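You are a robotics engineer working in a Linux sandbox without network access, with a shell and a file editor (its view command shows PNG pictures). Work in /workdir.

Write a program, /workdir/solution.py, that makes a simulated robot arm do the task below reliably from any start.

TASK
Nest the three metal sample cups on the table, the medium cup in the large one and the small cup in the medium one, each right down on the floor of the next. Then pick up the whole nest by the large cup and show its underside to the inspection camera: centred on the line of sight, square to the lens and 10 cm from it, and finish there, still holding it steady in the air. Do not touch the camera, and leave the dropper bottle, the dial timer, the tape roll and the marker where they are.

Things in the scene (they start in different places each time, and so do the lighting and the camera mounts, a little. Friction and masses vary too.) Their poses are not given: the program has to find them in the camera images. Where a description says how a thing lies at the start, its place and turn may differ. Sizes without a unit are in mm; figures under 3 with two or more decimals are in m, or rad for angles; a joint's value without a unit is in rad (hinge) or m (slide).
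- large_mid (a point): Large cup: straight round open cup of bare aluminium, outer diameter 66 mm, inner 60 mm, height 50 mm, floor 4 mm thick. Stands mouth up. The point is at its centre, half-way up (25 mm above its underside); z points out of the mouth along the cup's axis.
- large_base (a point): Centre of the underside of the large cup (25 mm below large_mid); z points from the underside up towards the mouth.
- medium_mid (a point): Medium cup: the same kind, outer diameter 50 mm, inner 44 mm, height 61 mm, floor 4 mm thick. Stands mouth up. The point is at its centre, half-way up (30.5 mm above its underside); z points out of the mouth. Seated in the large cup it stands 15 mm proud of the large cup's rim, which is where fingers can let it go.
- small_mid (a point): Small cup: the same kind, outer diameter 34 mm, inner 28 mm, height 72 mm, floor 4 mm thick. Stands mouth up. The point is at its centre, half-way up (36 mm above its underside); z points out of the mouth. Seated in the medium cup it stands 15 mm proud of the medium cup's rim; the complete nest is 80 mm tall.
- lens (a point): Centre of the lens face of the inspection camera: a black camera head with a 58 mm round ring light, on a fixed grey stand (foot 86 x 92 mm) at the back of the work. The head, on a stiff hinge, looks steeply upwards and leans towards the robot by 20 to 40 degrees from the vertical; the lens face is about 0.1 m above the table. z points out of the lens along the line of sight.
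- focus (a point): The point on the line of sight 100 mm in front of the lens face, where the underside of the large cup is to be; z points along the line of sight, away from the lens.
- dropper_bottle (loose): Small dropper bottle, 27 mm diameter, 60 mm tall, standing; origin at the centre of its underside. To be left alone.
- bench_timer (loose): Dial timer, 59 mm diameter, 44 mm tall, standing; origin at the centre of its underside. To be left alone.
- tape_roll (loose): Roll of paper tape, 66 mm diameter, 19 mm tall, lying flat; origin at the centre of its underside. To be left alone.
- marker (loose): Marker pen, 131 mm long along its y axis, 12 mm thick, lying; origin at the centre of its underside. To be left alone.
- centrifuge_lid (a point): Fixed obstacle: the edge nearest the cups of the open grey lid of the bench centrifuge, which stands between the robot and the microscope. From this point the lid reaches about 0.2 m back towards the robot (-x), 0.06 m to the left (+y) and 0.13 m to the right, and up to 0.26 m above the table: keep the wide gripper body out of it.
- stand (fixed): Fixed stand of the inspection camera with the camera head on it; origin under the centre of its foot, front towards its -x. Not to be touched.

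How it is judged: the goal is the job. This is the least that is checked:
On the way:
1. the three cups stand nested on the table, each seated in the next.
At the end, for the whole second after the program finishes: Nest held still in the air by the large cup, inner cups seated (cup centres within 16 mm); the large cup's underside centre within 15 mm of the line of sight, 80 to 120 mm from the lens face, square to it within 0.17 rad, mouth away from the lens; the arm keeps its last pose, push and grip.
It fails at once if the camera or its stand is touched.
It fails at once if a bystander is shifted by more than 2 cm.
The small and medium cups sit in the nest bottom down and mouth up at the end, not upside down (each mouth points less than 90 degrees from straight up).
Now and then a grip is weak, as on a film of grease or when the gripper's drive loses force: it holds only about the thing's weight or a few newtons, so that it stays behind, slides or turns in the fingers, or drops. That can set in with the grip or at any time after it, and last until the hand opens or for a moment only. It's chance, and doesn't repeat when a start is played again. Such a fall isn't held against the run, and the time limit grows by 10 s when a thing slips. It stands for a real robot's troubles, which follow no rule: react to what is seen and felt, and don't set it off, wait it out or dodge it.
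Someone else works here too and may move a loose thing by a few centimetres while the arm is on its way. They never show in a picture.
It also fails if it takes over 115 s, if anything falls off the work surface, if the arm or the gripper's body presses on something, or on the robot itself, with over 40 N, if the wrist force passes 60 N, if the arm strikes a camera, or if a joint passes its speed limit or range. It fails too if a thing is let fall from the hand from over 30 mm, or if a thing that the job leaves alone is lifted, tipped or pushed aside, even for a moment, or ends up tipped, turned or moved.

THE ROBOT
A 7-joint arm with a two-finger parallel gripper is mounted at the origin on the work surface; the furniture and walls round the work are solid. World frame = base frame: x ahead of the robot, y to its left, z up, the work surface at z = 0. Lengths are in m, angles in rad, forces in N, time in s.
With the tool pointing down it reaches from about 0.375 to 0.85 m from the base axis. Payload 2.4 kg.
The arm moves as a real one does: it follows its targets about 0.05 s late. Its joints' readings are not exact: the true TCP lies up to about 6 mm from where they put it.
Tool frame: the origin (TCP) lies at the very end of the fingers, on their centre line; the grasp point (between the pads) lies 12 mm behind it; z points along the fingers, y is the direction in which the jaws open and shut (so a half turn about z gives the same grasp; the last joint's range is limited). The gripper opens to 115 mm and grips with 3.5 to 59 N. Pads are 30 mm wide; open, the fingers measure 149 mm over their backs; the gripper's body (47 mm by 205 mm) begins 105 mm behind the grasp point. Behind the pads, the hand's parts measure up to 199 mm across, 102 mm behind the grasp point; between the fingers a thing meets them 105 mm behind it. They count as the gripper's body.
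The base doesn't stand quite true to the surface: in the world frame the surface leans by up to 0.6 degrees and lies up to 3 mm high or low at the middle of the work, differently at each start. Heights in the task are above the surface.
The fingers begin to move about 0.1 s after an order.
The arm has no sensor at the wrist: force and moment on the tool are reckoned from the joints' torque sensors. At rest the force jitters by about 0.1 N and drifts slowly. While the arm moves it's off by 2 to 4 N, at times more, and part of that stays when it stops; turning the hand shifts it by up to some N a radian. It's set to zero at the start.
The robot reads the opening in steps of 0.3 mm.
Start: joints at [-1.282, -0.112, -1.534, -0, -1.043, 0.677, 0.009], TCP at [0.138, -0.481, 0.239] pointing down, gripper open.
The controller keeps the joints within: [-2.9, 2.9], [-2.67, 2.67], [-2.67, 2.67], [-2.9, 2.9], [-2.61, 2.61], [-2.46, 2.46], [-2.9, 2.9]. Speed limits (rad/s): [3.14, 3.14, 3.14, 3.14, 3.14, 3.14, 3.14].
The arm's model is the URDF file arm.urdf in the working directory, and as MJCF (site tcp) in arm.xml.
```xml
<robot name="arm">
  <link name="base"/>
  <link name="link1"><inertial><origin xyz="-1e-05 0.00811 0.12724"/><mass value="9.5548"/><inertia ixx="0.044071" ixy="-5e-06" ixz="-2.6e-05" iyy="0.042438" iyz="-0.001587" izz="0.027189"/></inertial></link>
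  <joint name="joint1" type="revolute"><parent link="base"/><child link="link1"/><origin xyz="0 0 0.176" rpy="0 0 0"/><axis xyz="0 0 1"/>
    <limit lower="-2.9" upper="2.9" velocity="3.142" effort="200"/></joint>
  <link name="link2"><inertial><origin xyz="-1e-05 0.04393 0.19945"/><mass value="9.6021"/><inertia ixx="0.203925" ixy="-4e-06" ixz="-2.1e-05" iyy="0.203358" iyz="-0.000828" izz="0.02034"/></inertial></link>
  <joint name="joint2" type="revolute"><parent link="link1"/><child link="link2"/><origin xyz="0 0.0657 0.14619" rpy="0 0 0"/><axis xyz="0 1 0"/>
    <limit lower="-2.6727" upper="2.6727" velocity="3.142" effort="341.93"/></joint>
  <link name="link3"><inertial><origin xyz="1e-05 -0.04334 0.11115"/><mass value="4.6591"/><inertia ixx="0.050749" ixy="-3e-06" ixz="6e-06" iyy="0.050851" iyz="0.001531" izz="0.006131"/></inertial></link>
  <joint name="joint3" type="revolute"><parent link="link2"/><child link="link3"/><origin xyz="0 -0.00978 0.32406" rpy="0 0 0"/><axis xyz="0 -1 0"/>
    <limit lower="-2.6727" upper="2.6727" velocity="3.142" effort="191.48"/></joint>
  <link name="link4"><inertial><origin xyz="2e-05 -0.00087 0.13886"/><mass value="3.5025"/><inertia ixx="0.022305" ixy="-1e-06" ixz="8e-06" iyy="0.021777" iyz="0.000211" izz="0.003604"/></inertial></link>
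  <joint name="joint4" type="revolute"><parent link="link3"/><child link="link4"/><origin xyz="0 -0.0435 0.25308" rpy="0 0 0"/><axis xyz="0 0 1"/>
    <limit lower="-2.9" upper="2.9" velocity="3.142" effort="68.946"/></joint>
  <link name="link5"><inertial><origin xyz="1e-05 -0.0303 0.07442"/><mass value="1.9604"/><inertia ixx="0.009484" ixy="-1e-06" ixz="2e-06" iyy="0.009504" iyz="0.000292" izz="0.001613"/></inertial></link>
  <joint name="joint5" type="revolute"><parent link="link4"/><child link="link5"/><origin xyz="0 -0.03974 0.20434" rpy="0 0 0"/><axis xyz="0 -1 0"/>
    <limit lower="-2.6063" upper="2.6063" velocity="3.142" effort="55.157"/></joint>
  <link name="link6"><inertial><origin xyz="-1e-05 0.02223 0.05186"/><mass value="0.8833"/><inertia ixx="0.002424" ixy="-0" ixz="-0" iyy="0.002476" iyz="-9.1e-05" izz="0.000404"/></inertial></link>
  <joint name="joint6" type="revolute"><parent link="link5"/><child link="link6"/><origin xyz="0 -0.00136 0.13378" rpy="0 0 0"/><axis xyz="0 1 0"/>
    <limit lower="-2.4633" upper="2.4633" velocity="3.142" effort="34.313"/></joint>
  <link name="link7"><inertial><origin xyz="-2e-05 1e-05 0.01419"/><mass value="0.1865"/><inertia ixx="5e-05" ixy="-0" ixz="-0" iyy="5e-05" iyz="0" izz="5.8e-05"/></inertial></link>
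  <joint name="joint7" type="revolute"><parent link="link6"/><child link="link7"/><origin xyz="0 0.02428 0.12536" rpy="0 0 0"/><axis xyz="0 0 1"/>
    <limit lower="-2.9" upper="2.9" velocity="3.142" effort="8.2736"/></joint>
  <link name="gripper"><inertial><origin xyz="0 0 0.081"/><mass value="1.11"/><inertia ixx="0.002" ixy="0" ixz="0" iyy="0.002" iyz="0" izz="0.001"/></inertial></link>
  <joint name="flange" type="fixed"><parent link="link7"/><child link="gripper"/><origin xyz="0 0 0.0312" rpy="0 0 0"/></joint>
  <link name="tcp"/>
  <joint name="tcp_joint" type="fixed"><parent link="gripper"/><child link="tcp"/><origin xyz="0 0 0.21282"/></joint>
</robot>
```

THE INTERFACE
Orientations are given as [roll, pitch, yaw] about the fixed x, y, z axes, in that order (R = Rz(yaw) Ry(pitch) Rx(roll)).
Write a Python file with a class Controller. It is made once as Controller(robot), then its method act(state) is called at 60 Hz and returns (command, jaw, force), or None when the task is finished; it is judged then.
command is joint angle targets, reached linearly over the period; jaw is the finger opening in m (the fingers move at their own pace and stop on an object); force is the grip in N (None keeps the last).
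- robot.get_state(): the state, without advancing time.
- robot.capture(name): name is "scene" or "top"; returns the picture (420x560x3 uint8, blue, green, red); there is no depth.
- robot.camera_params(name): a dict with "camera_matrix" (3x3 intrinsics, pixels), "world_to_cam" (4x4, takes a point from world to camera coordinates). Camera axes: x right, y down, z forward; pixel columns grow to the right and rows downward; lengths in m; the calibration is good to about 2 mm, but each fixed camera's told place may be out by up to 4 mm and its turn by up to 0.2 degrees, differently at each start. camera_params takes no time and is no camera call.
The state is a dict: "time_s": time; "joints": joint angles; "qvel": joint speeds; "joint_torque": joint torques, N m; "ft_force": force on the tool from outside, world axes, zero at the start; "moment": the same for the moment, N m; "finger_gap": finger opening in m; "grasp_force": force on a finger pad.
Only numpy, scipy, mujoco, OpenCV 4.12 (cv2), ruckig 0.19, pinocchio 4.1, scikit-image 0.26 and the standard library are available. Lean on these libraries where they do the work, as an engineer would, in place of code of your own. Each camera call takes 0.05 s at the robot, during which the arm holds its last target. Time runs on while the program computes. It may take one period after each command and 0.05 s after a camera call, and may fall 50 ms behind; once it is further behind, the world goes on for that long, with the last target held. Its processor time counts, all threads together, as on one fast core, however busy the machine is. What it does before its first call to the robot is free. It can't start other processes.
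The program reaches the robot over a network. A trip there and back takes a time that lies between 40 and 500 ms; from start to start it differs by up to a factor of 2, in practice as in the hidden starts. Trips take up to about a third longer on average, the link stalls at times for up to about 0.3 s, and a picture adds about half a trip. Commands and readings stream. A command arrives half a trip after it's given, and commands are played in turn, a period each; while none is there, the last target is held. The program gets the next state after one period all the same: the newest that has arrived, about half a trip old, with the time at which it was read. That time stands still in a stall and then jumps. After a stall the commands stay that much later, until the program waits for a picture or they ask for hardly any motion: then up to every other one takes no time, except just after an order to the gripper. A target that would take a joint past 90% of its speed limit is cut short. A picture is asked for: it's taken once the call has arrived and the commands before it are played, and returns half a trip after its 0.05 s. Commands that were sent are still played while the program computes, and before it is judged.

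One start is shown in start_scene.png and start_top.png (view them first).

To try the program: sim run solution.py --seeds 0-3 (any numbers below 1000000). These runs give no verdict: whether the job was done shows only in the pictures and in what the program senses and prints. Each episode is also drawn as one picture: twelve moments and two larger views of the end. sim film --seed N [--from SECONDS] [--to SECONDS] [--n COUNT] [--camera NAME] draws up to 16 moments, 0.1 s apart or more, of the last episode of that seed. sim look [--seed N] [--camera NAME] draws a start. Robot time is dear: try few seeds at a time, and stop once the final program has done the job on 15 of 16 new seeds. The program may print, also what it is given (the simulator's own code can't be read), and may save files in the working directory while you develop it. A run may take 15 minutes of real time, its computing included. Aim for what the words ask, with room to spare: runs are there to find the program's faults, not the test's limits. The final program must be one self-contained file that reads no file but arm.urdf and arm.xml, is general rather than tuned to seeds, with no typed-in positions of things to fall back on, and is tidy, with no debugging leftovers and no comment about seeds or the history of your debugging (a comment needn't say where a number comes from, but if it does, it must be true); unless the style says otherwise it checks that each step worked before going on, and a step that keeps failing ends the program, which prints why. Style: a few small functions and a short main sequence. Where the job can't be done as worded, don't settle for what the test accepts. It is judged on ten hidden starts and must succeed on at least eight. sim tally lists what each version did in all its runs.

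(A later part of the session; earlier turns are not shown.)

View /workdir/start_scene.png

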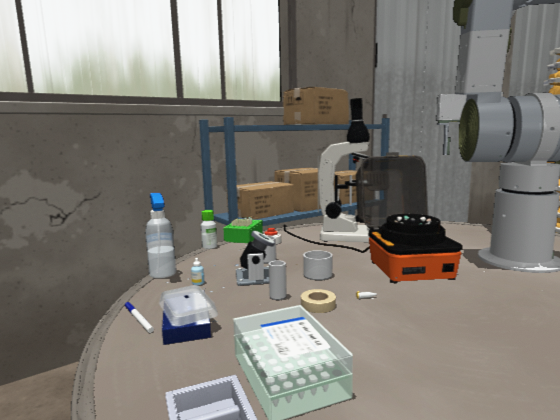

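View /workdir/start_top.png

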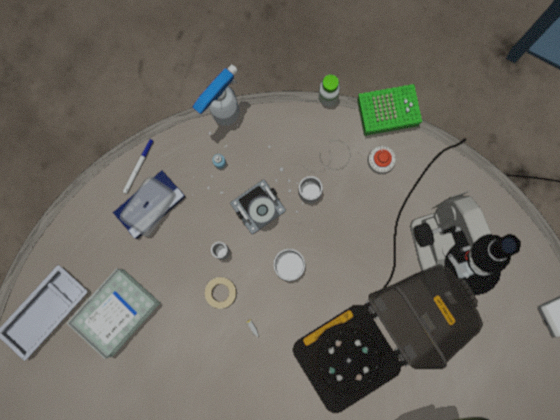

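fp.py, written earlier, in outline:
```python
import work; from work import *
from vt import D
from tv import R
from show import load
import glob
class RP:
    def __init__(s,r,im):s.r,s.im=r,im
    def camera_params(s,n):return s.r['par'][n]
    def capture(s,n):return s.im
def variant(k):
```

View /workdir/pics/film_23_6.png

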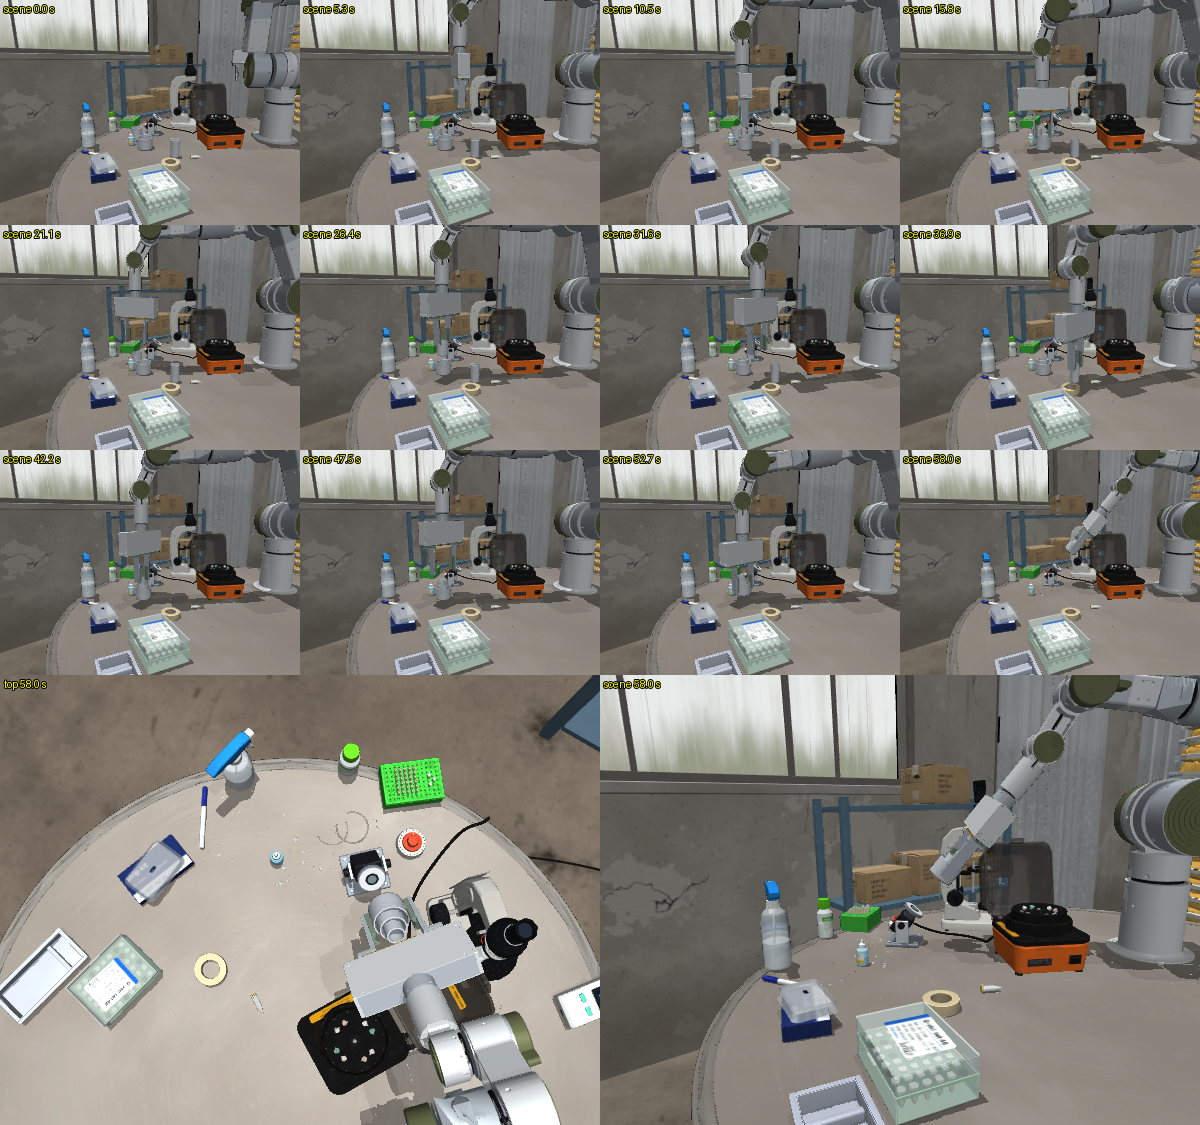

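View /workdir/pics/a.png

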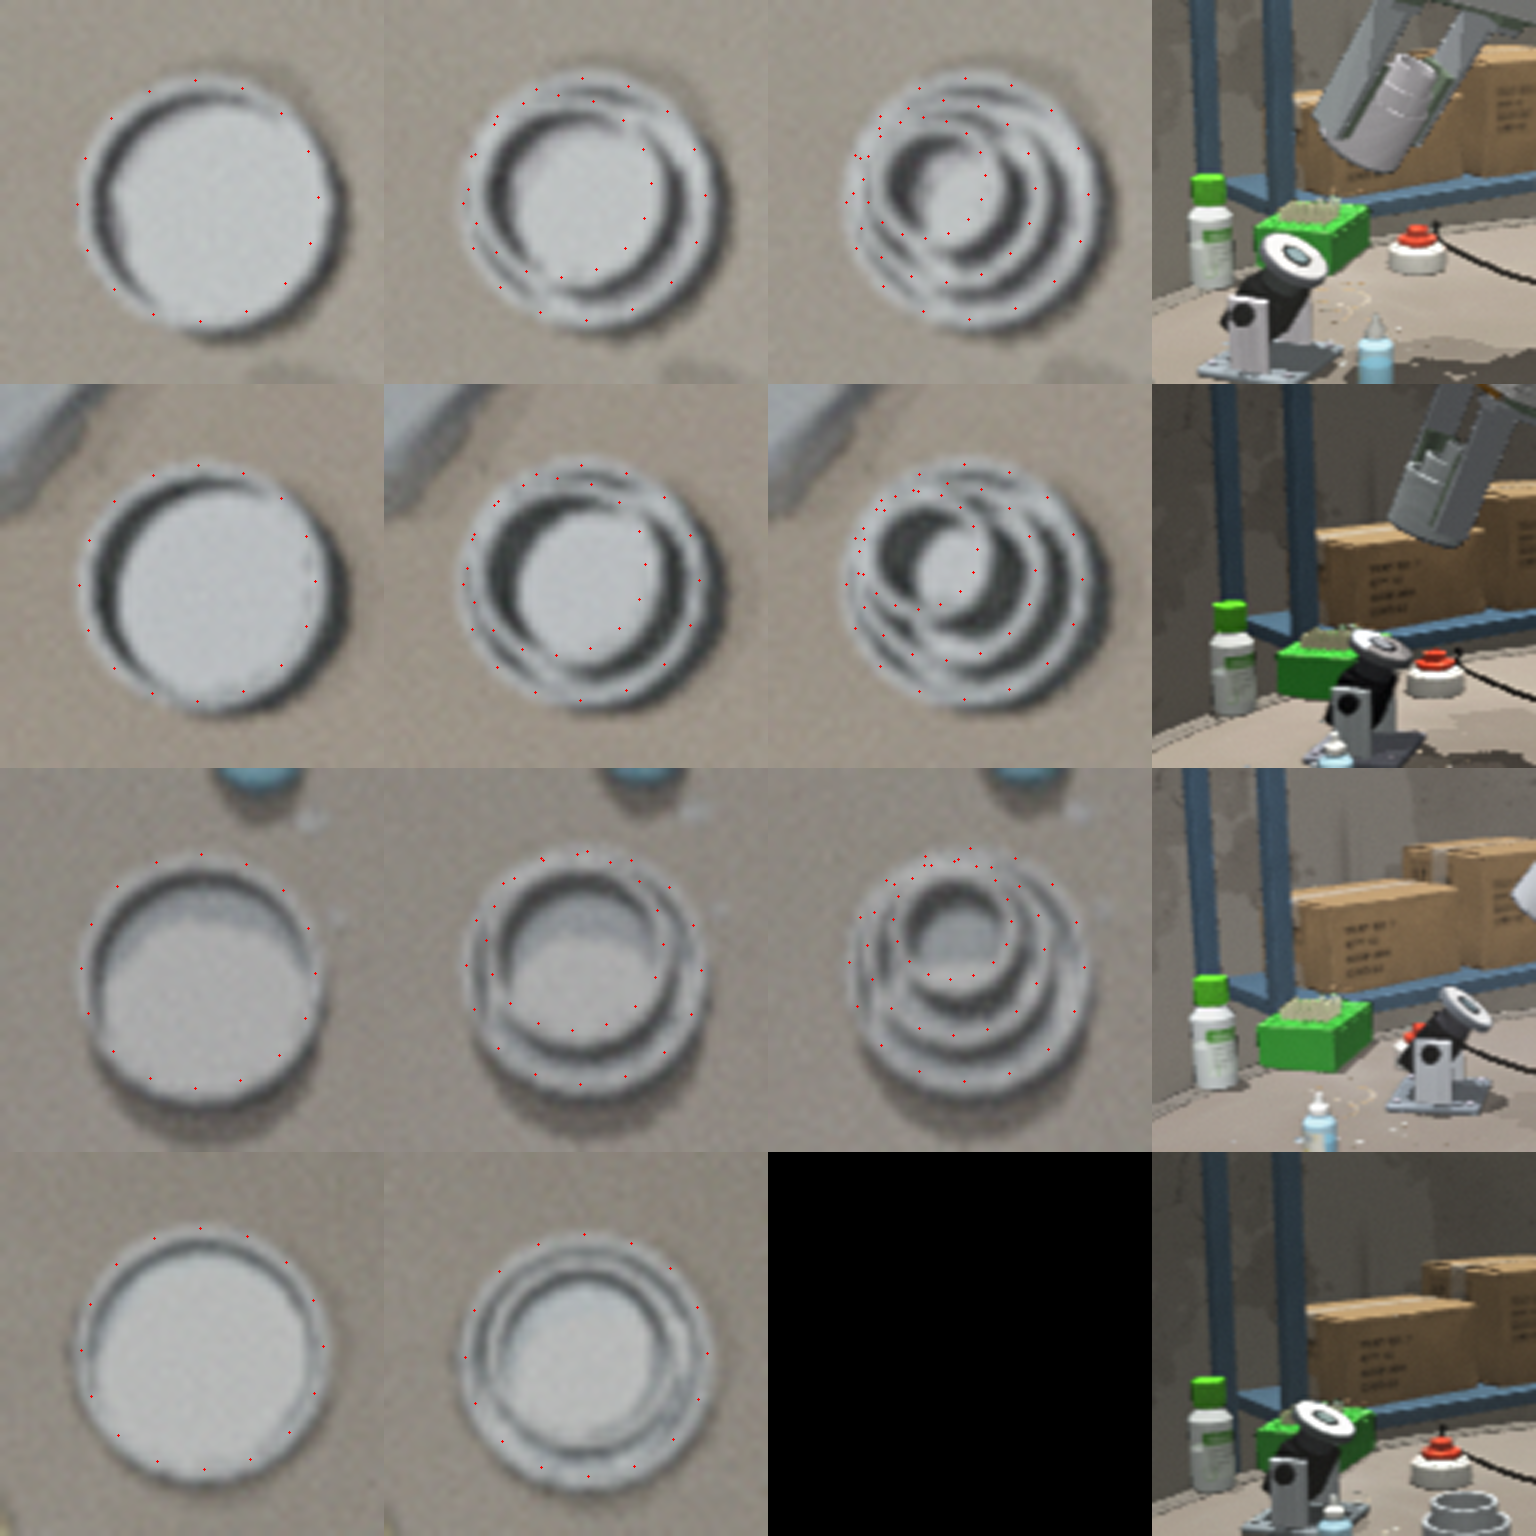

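```bash
cd /workdir; cat > rf.py <<'E'
from fp import *
import sys,time
FLOOR=.004
def cast(eye, rays, cup, rim):
    """Height and kind of surface (0 none, 1 rim, 2 floor, 3 inner wall, 4 outer wall) that each ray meets."""
    at_rim = eye[:2] + rays * (rim[2] - eye[2]) - rim[:2]
    slope2, along, radius2 = np.sum(rays ** 2, -1) + 1e-9, np.sum(at_rim * rays, -1), np.sum(at_rim ** 2, -1)
    inner2, outer2 = (cup.radius - WALL) ** 2, cup.radius ** 2
    with np.errstate(invalid="ignore"):
        leaves = (along + np.sqrt(along ** 2 - slope2 * (radius2 - inner2))) / slope2
        enters = (along - np.sqrt(along ** 2 - slope2 * (radius2 - outer2))) / slope2
    cases = [(radius2 < inner2) & (leaves < cup.height - FLOOR), radius2 < inner2, radius2 < outer2, (enters > 0) & (enters < cup.height)]
    return rim[2] - np.select(cases, [leaves, cup.height - FLOOR, 0, enters], 1), np.select(cases, [3, 2, 1, 4], 0)
def refine(top, cup, rim, others, sig=.8, band=.006, vis=False):
    eye = -np.linalg.solve(top.matrix[:, :3], top.matrix[:, 3])
    half=int(cup.radius/.002)+7
    u0, v0 = top.project(rim).round().astype(int) - half
    n=2*half+1
    v, u = (np.indices((3*n, 3*n)) - 1) / 3
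    rays = np.stack([u + u0, v + v0, np.ones_like(u)], -1) @ np.linalg.inv(top.matrix[:, :3]).T
    rays = (rays[..., :2] / rays[..., 2:])
    seen = top.colour[v0:v0+n, u0:u0+n, 0]
    xy = eye[:2] + rays[1::3, 1::3] * (rim[2] - eye[2]) - rim[:2]
    rad=np.linalg.norm(xy,axis=-1); m=np.abs(rad-cup.radius+WALL/2)<band
    ang=np.arctan2(xy[m,1],xy[m,0]); sh=np.c_[np.ones_like(ang),np.cos(ang),np.sin(ang),np.cos(2*ang),np.sin(2*ang)]
    bz,bk=np.full(u.shape,-1.),np.zeros(u.shape,int)
    for c,r in others:
        z,k=cast(eye,rays,c,r);w=(z>bz)&(k>0);bz[w],bk[w]=z[w],k[w]
    def misfit(d,ret=False):
        z,k=cast(eye,rays,cup,rim+np.r_[d,0]); k=np.where((z>bz)&(k>0),k,bk)
        cov=cv2.GaussianBlur(np.eye(5,dtype='f4')[k],(0,0),3*sig)[1::3,1::3][m]
        A=np.c_[cov[:,1],cov[:,:1]*sh,cov[:,2:3]*sh,cov[:,3:4]*sh[:,:3],cov[:,4:5]*sh[:,:3]]
        y=seen[m];mu=np.r_[1.3,1,0,0,0,0,1.2,0,0,0,0,.7,0,0,.7,0,0]*table_colour(top)[0] if 0 else PRI
        x=mu+np.linalg.solve(A.T@A+.3*np.eye(17),A.T@(y-A@mu)); e=y-A@x
        if ret: im=seen.copy();im[m]=A@x;return im,seen,x
        return np.mean(e**2)+.3*np.sum((x-mu)**2)/len(y)
    PRI=np.r_[1.3,1,0,0,0,0,1.2,0,0,0,0,.7,0,0,.7,0,0]*table_colour(top)[0]
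    r=optimize.minimize(misfit,[0,0],method='Nelder-Mead',options=dict(initial_simplex=[[0,0],[.0015,0],[0,.0015]],xatol=1e-4,fatol=10))
    if vis: return misfit(r.x,True)
    return rim+np.r_[r.x,0],np.sqrt(r.fun),r.nfev
if __name__=='__main__':
  np.set_printoptions(precision=1,suppress=True)
  work.RING_SCORE=.33;rows=[]
  for n in sys.argv[1:]:
    r=load(n);l=Lens(*r['lens']);t=[]
    for p in [p for p in r['pics'] if p[0]=='top'][1:4]:
        T=Picture(RP(r,p[1]),'top');s=survey(T,None,l);c=dict(s.cups);t0=time.time();o=''
        for it in range(2):
          for cup in c:
            oth=[(k,x) for k,x in c.items() if k!=cup and np.linalg.norm(x[:2]-c[cup][:2])<.03]
            c[cup],e,nf=refine(T,cup,c[cup],oth)
            if it: 
                o+=f'{cup.name} d{(c[cup]-s.cups[cup])[:2]*1e3} e{e:.1f} '+(f'rel{(c[cup]-c[LARGE])[:2]*1e3}' if oth else '')+' | '
                a,b,x=refine(T,cup,c[cup],oth,vis=True);t.append(cv2.resize(np.vstack([a,b]),(200,400),interpolation=0))
        print(n,o,round(time.time()-t0,2))
    print('   placed',[ (((p[3][:2]-c[LARGE][:2])*1e3),round(p[3][3],2)) for p in r['pics'] if p[4] and p[4][0]!='large'])
    while len(t)<9:t.append(0*t[0])
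    rows.append(np.hstack(t))
  cv2.imwrite('pics/a.png',np.vstack(rows))
E
python3 rf.py dbde52 dbdea4 dbdb76 db5a46
```

View /workdir/pics/a.png

```text
dbde52 large d[-1.2 -1.9] e6.1  | medium d[-1.2  1.3] e6.5  | small d[-0.1  0.9] e6.3  |  0.63
dbde52 large d[-0.3 -0.6] e6.2 rel[0. 0.] | medium d[-1.7 -2.2] e7.8 rel[1.2 3. ] | small d[-0.1  1. ] e6.6  |  0.57
dbde52 large d[-0.5 -0.8] e6.2 rel[0. 0.] | medium d[-0.9 -1.9] e8.0 rel[0.8 3.1] | small d[-1.9 -3.4] e8.0 rel[2.4 5. ] |  0.63
   placed [(array([-0.1,  1.2]), np.float64(1.28)), (array([2.9, 5.2]), np.float64(0.59))]
dbdea4 large d[-0.9 -1.5] e7.1  | medium d[-1.  2.] e7.8  | small d[-1.4  0.1] e7.4  |  0.6
dbdea4 large d[0.2 0.5] e7.6 rel[0. 0.] | medium d[-2.  -2.4] e7.5 rel[0.8 0.9] | small d[-1.5  0.2] e7.2  |  0.61
dbdea4 large d[0.2 0.2] e7.8 rel[0. 0.] | medium d[-0.3 -0.6] e9.9 rel[0.9 1.2] | small d[-1.6 -2.4] e8.2 rel[4.  4.2] |  0.61
   placed [(array([-0.6, -0.6]), np.float64(0.92)), (array([2.6, 3.4]), np.float64(0.92))]
dbdb76 large d[-2.1 -0.8] e5.7  | medium d[-2.3 -0.1] e4.7  | small d[-0.3 -1.7] e5.3  |  0.65
dbdb76 large d[-0.5 -0.3] e5.8 rel[0. 0.] | medium d[-2.4 -1. ] e5.7 rel[3.1 1.1] | small d[-0.5 -1.6] e5.4  |  0.58
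dbdb76 large d[-1.4 -0.4] e6.1 rel[0. 0.] | medium d[-1.  -0.7] e6.2 rel[3.3 2. ] | small d[-2.9 -0.6] e5.1 rel[6.7 2.4] |  0.64
   placed [(array([1.8, 0.6]), np.float64(-0.3)), (array([5.6, 2. ]), np.float64(-0.3))]
db5a46 large d[-1.5 -0.1] e5.9  | medium d[-2.1  1.1] e7.7  | small d[-0.9 -1.7] e6.3  |  0.59
db5a46 large d[-1.6 -0.1] e6.9 rel[0. 0.] | medium d[-0.7  0.8] e9.3 rel[1.2 0.7] | small d[-1.1 -1.6] e5.9  |  0.56
   placed [(array([1.2, 0.1]), np.float64(-0.63))]
[ WARN:0@9.870] global loadsave.cpp:1063 imwrite_ Unsupported depth image for selected encoder is fallbacked to CV_8U.
```

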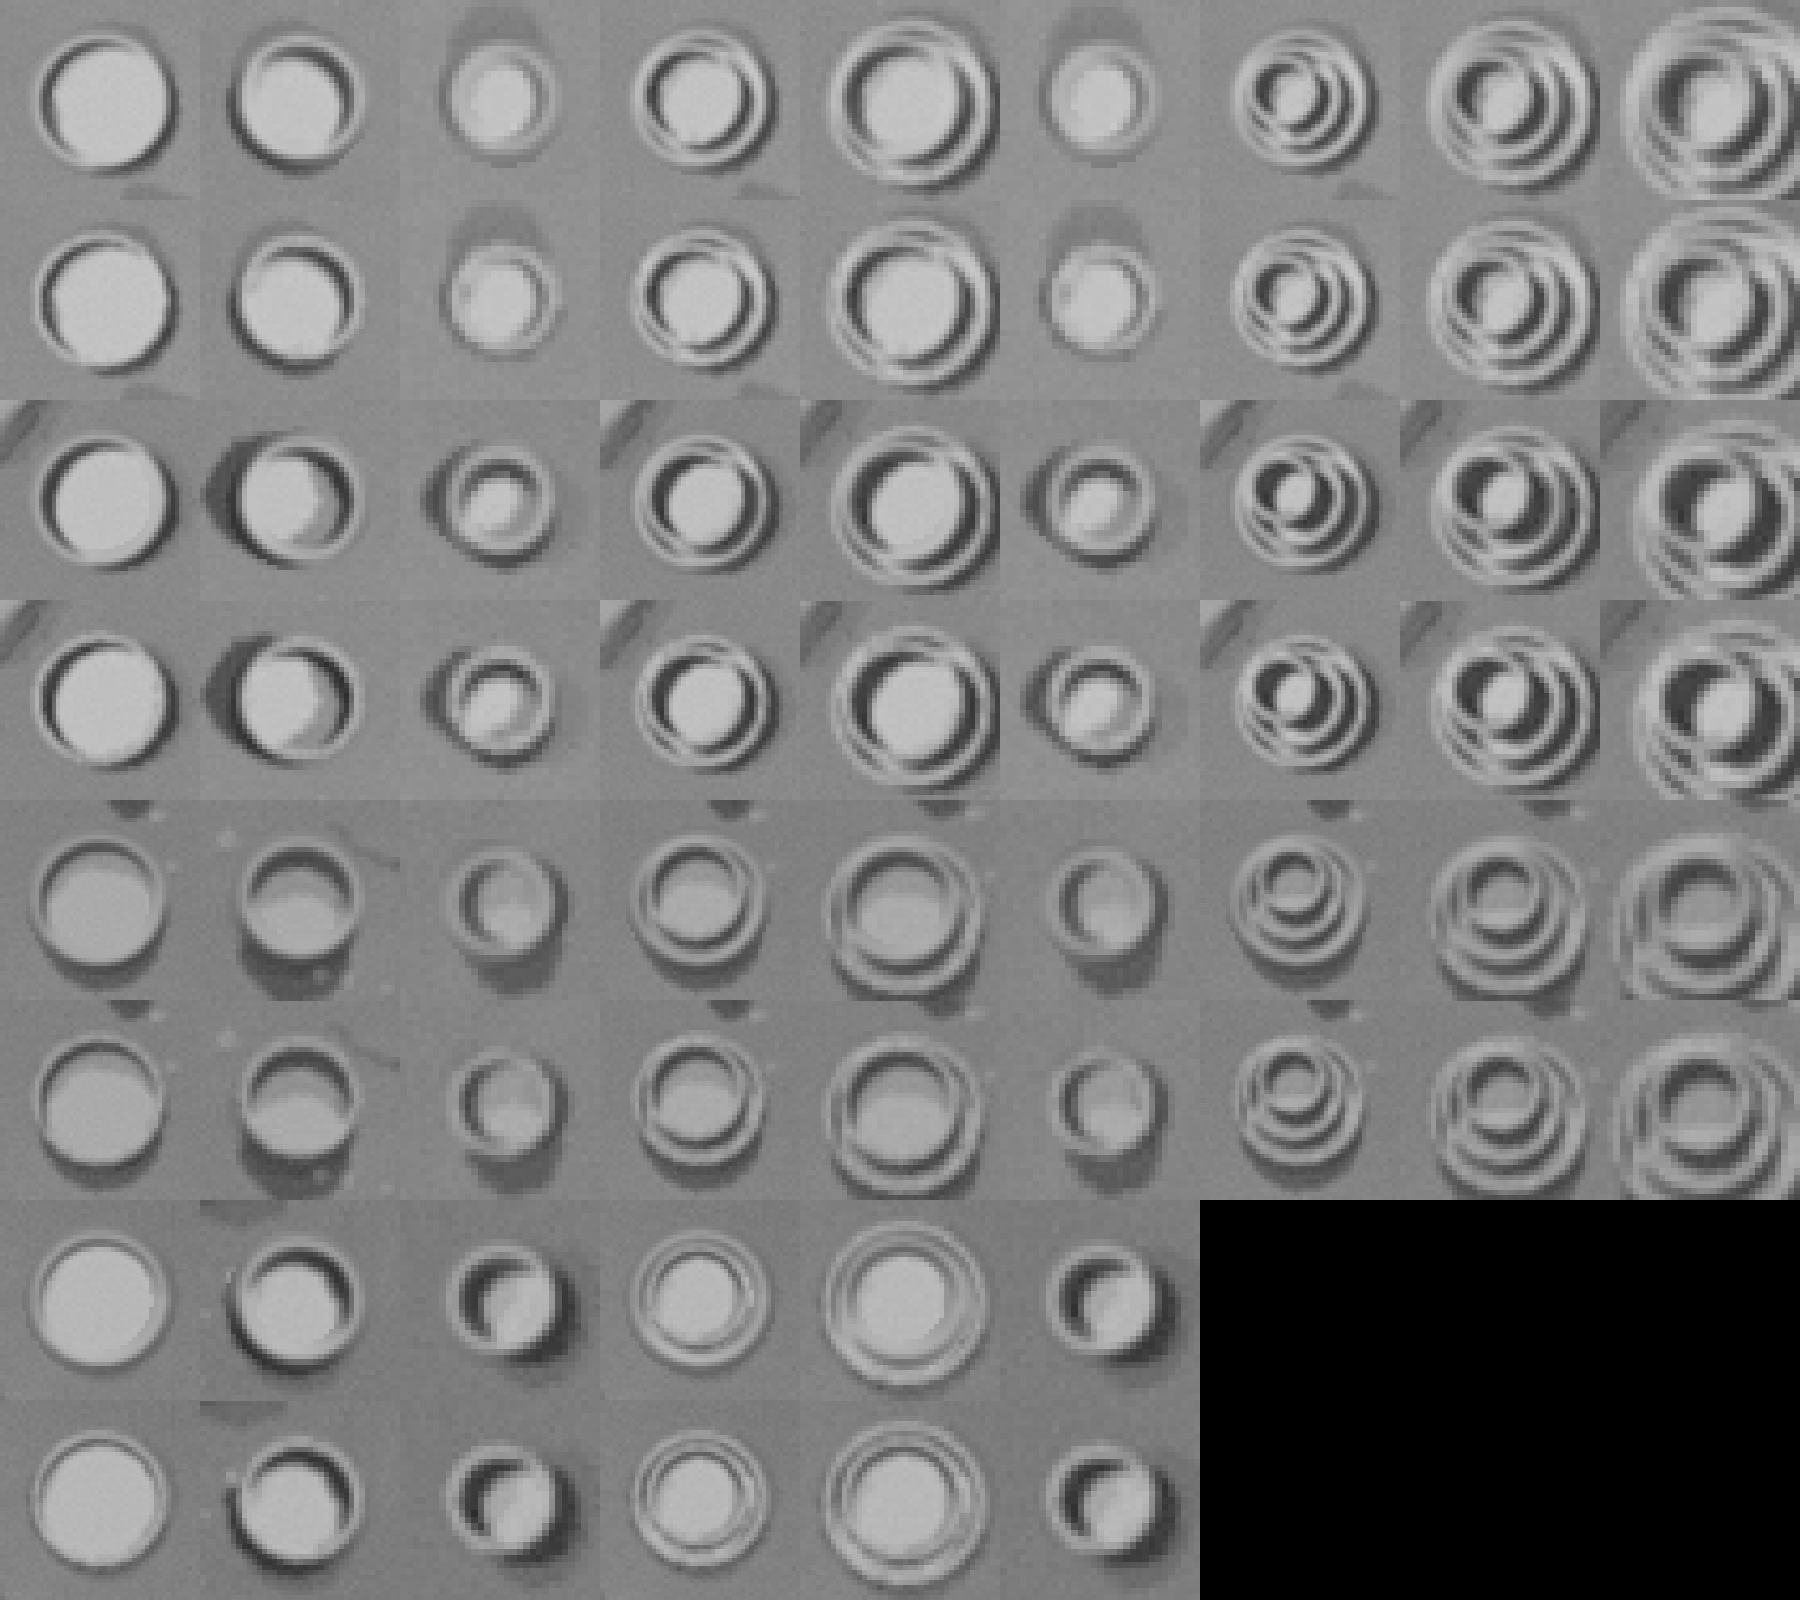

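```bash
cd /workdir; cat > rf2.py <<'E'
from rf import *
np.set_printoptions(precision=1,suppress=True)
work.RING_SCORE=.33
S=[]
for n in 'dbde52 dbdea4 dbdb76 db5a46'.split():
    r=load(n);l=Lens(*r['lens'])
    S.append([(T:=Picture(RP(r,p[1]),'top'),survey(T,None,l).cups) for p in [p for p in r['pics'] if p[0]=='top'][1:4]])
for sig,band in((.8,.006),(.65,.006),(.5,.006),(.65,.0045),(.65,.009)):
    E=[];o=''
    for run in S:
        L=[]
        for T,c in run:
            c=dict(c)
            for it in range(2):
              for cup in c:
                oth=[(k,x) for k,x in c.items() if k!=cup and np.linalg.norm(x[:2]-c[cup][:2])<.03]
                c[cup],e,nf=refine(T,cup,c[cup],oth,sig,band)
                if it:E.append(e)
            L.append(c[LARGE][:2]*1e3)
        o+=str((np.array(L[1:])-L[0]).ravel())
    print(sig,band,np.mean(E).round(2),o)
print('false nested')
for run in S:
    T,c=run[0];L=refine(T,LARGE,c[LARGE],[],.6)[0]
    print(round(refine(T,MEDIUM,np.r_[L[:2],.065],[(LARGE,L)],.6)[1],1),end=' ')
    T,c=run[1];L=refine(T,LARGE,c[LARGE],[(MEDIUM,c[MEDIUM])],.6)[0];M,e,_=refine(T,MEDIUM,np.r_[L[:2],.065],[(LARGE,L)],.6)
    print('true',round(e,1),(M-L)*1e3,'false small',round(refine(T,SMALL,np.r_[M[:2],.08],[(LARGE,L),(MEDIUM,M)],.6)[1],1))
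E
python3 rf2.py
```

```text
0.8 0.006 6.79 [1.3 0.7 1.3 0.7][1.3 2.2 1.5 2.1][0.4 0.1 0.2 0.2][ 0.3 -0.1]
0.65 0.006 6.8 [1.2 0.7 1.1 0.8][1.3 2.1 1.3 2.2][0.3 0.1 0.4 0.3][-0.2 -0. ]
0.5 0.006 7.64 [1.2 0.7 1.1 0.9][1.4 2.4 1.5 2.3][0.3 0.1 0.3 0.2][-0.3 -0. ]
0.65 0.0045 6.21 [1.2 1.  1.3 0.7][1.3 2.1 1.3 2.1][0.2 0.1 0.4 0.5][-0.3  0. ]
0.65 0.009 7.42 [1.2 0.5 1.3 0.6][1.2 2.  1.3 1.9][0.3 0.1 0.2 0.1][0.2 0. ]
false nested
11.1 true 9.7 [ 0.8  2.8 15. ] false small 12.5
12.3 true 8.5 [ 1.   1.2 15. ] false small 15.8
8.4 true 6.9 [ 2.8  1.2 15. ] false small 10.2
6.1 true 9.2 [ 1.2  0.6 15. ] false small 9.0
```

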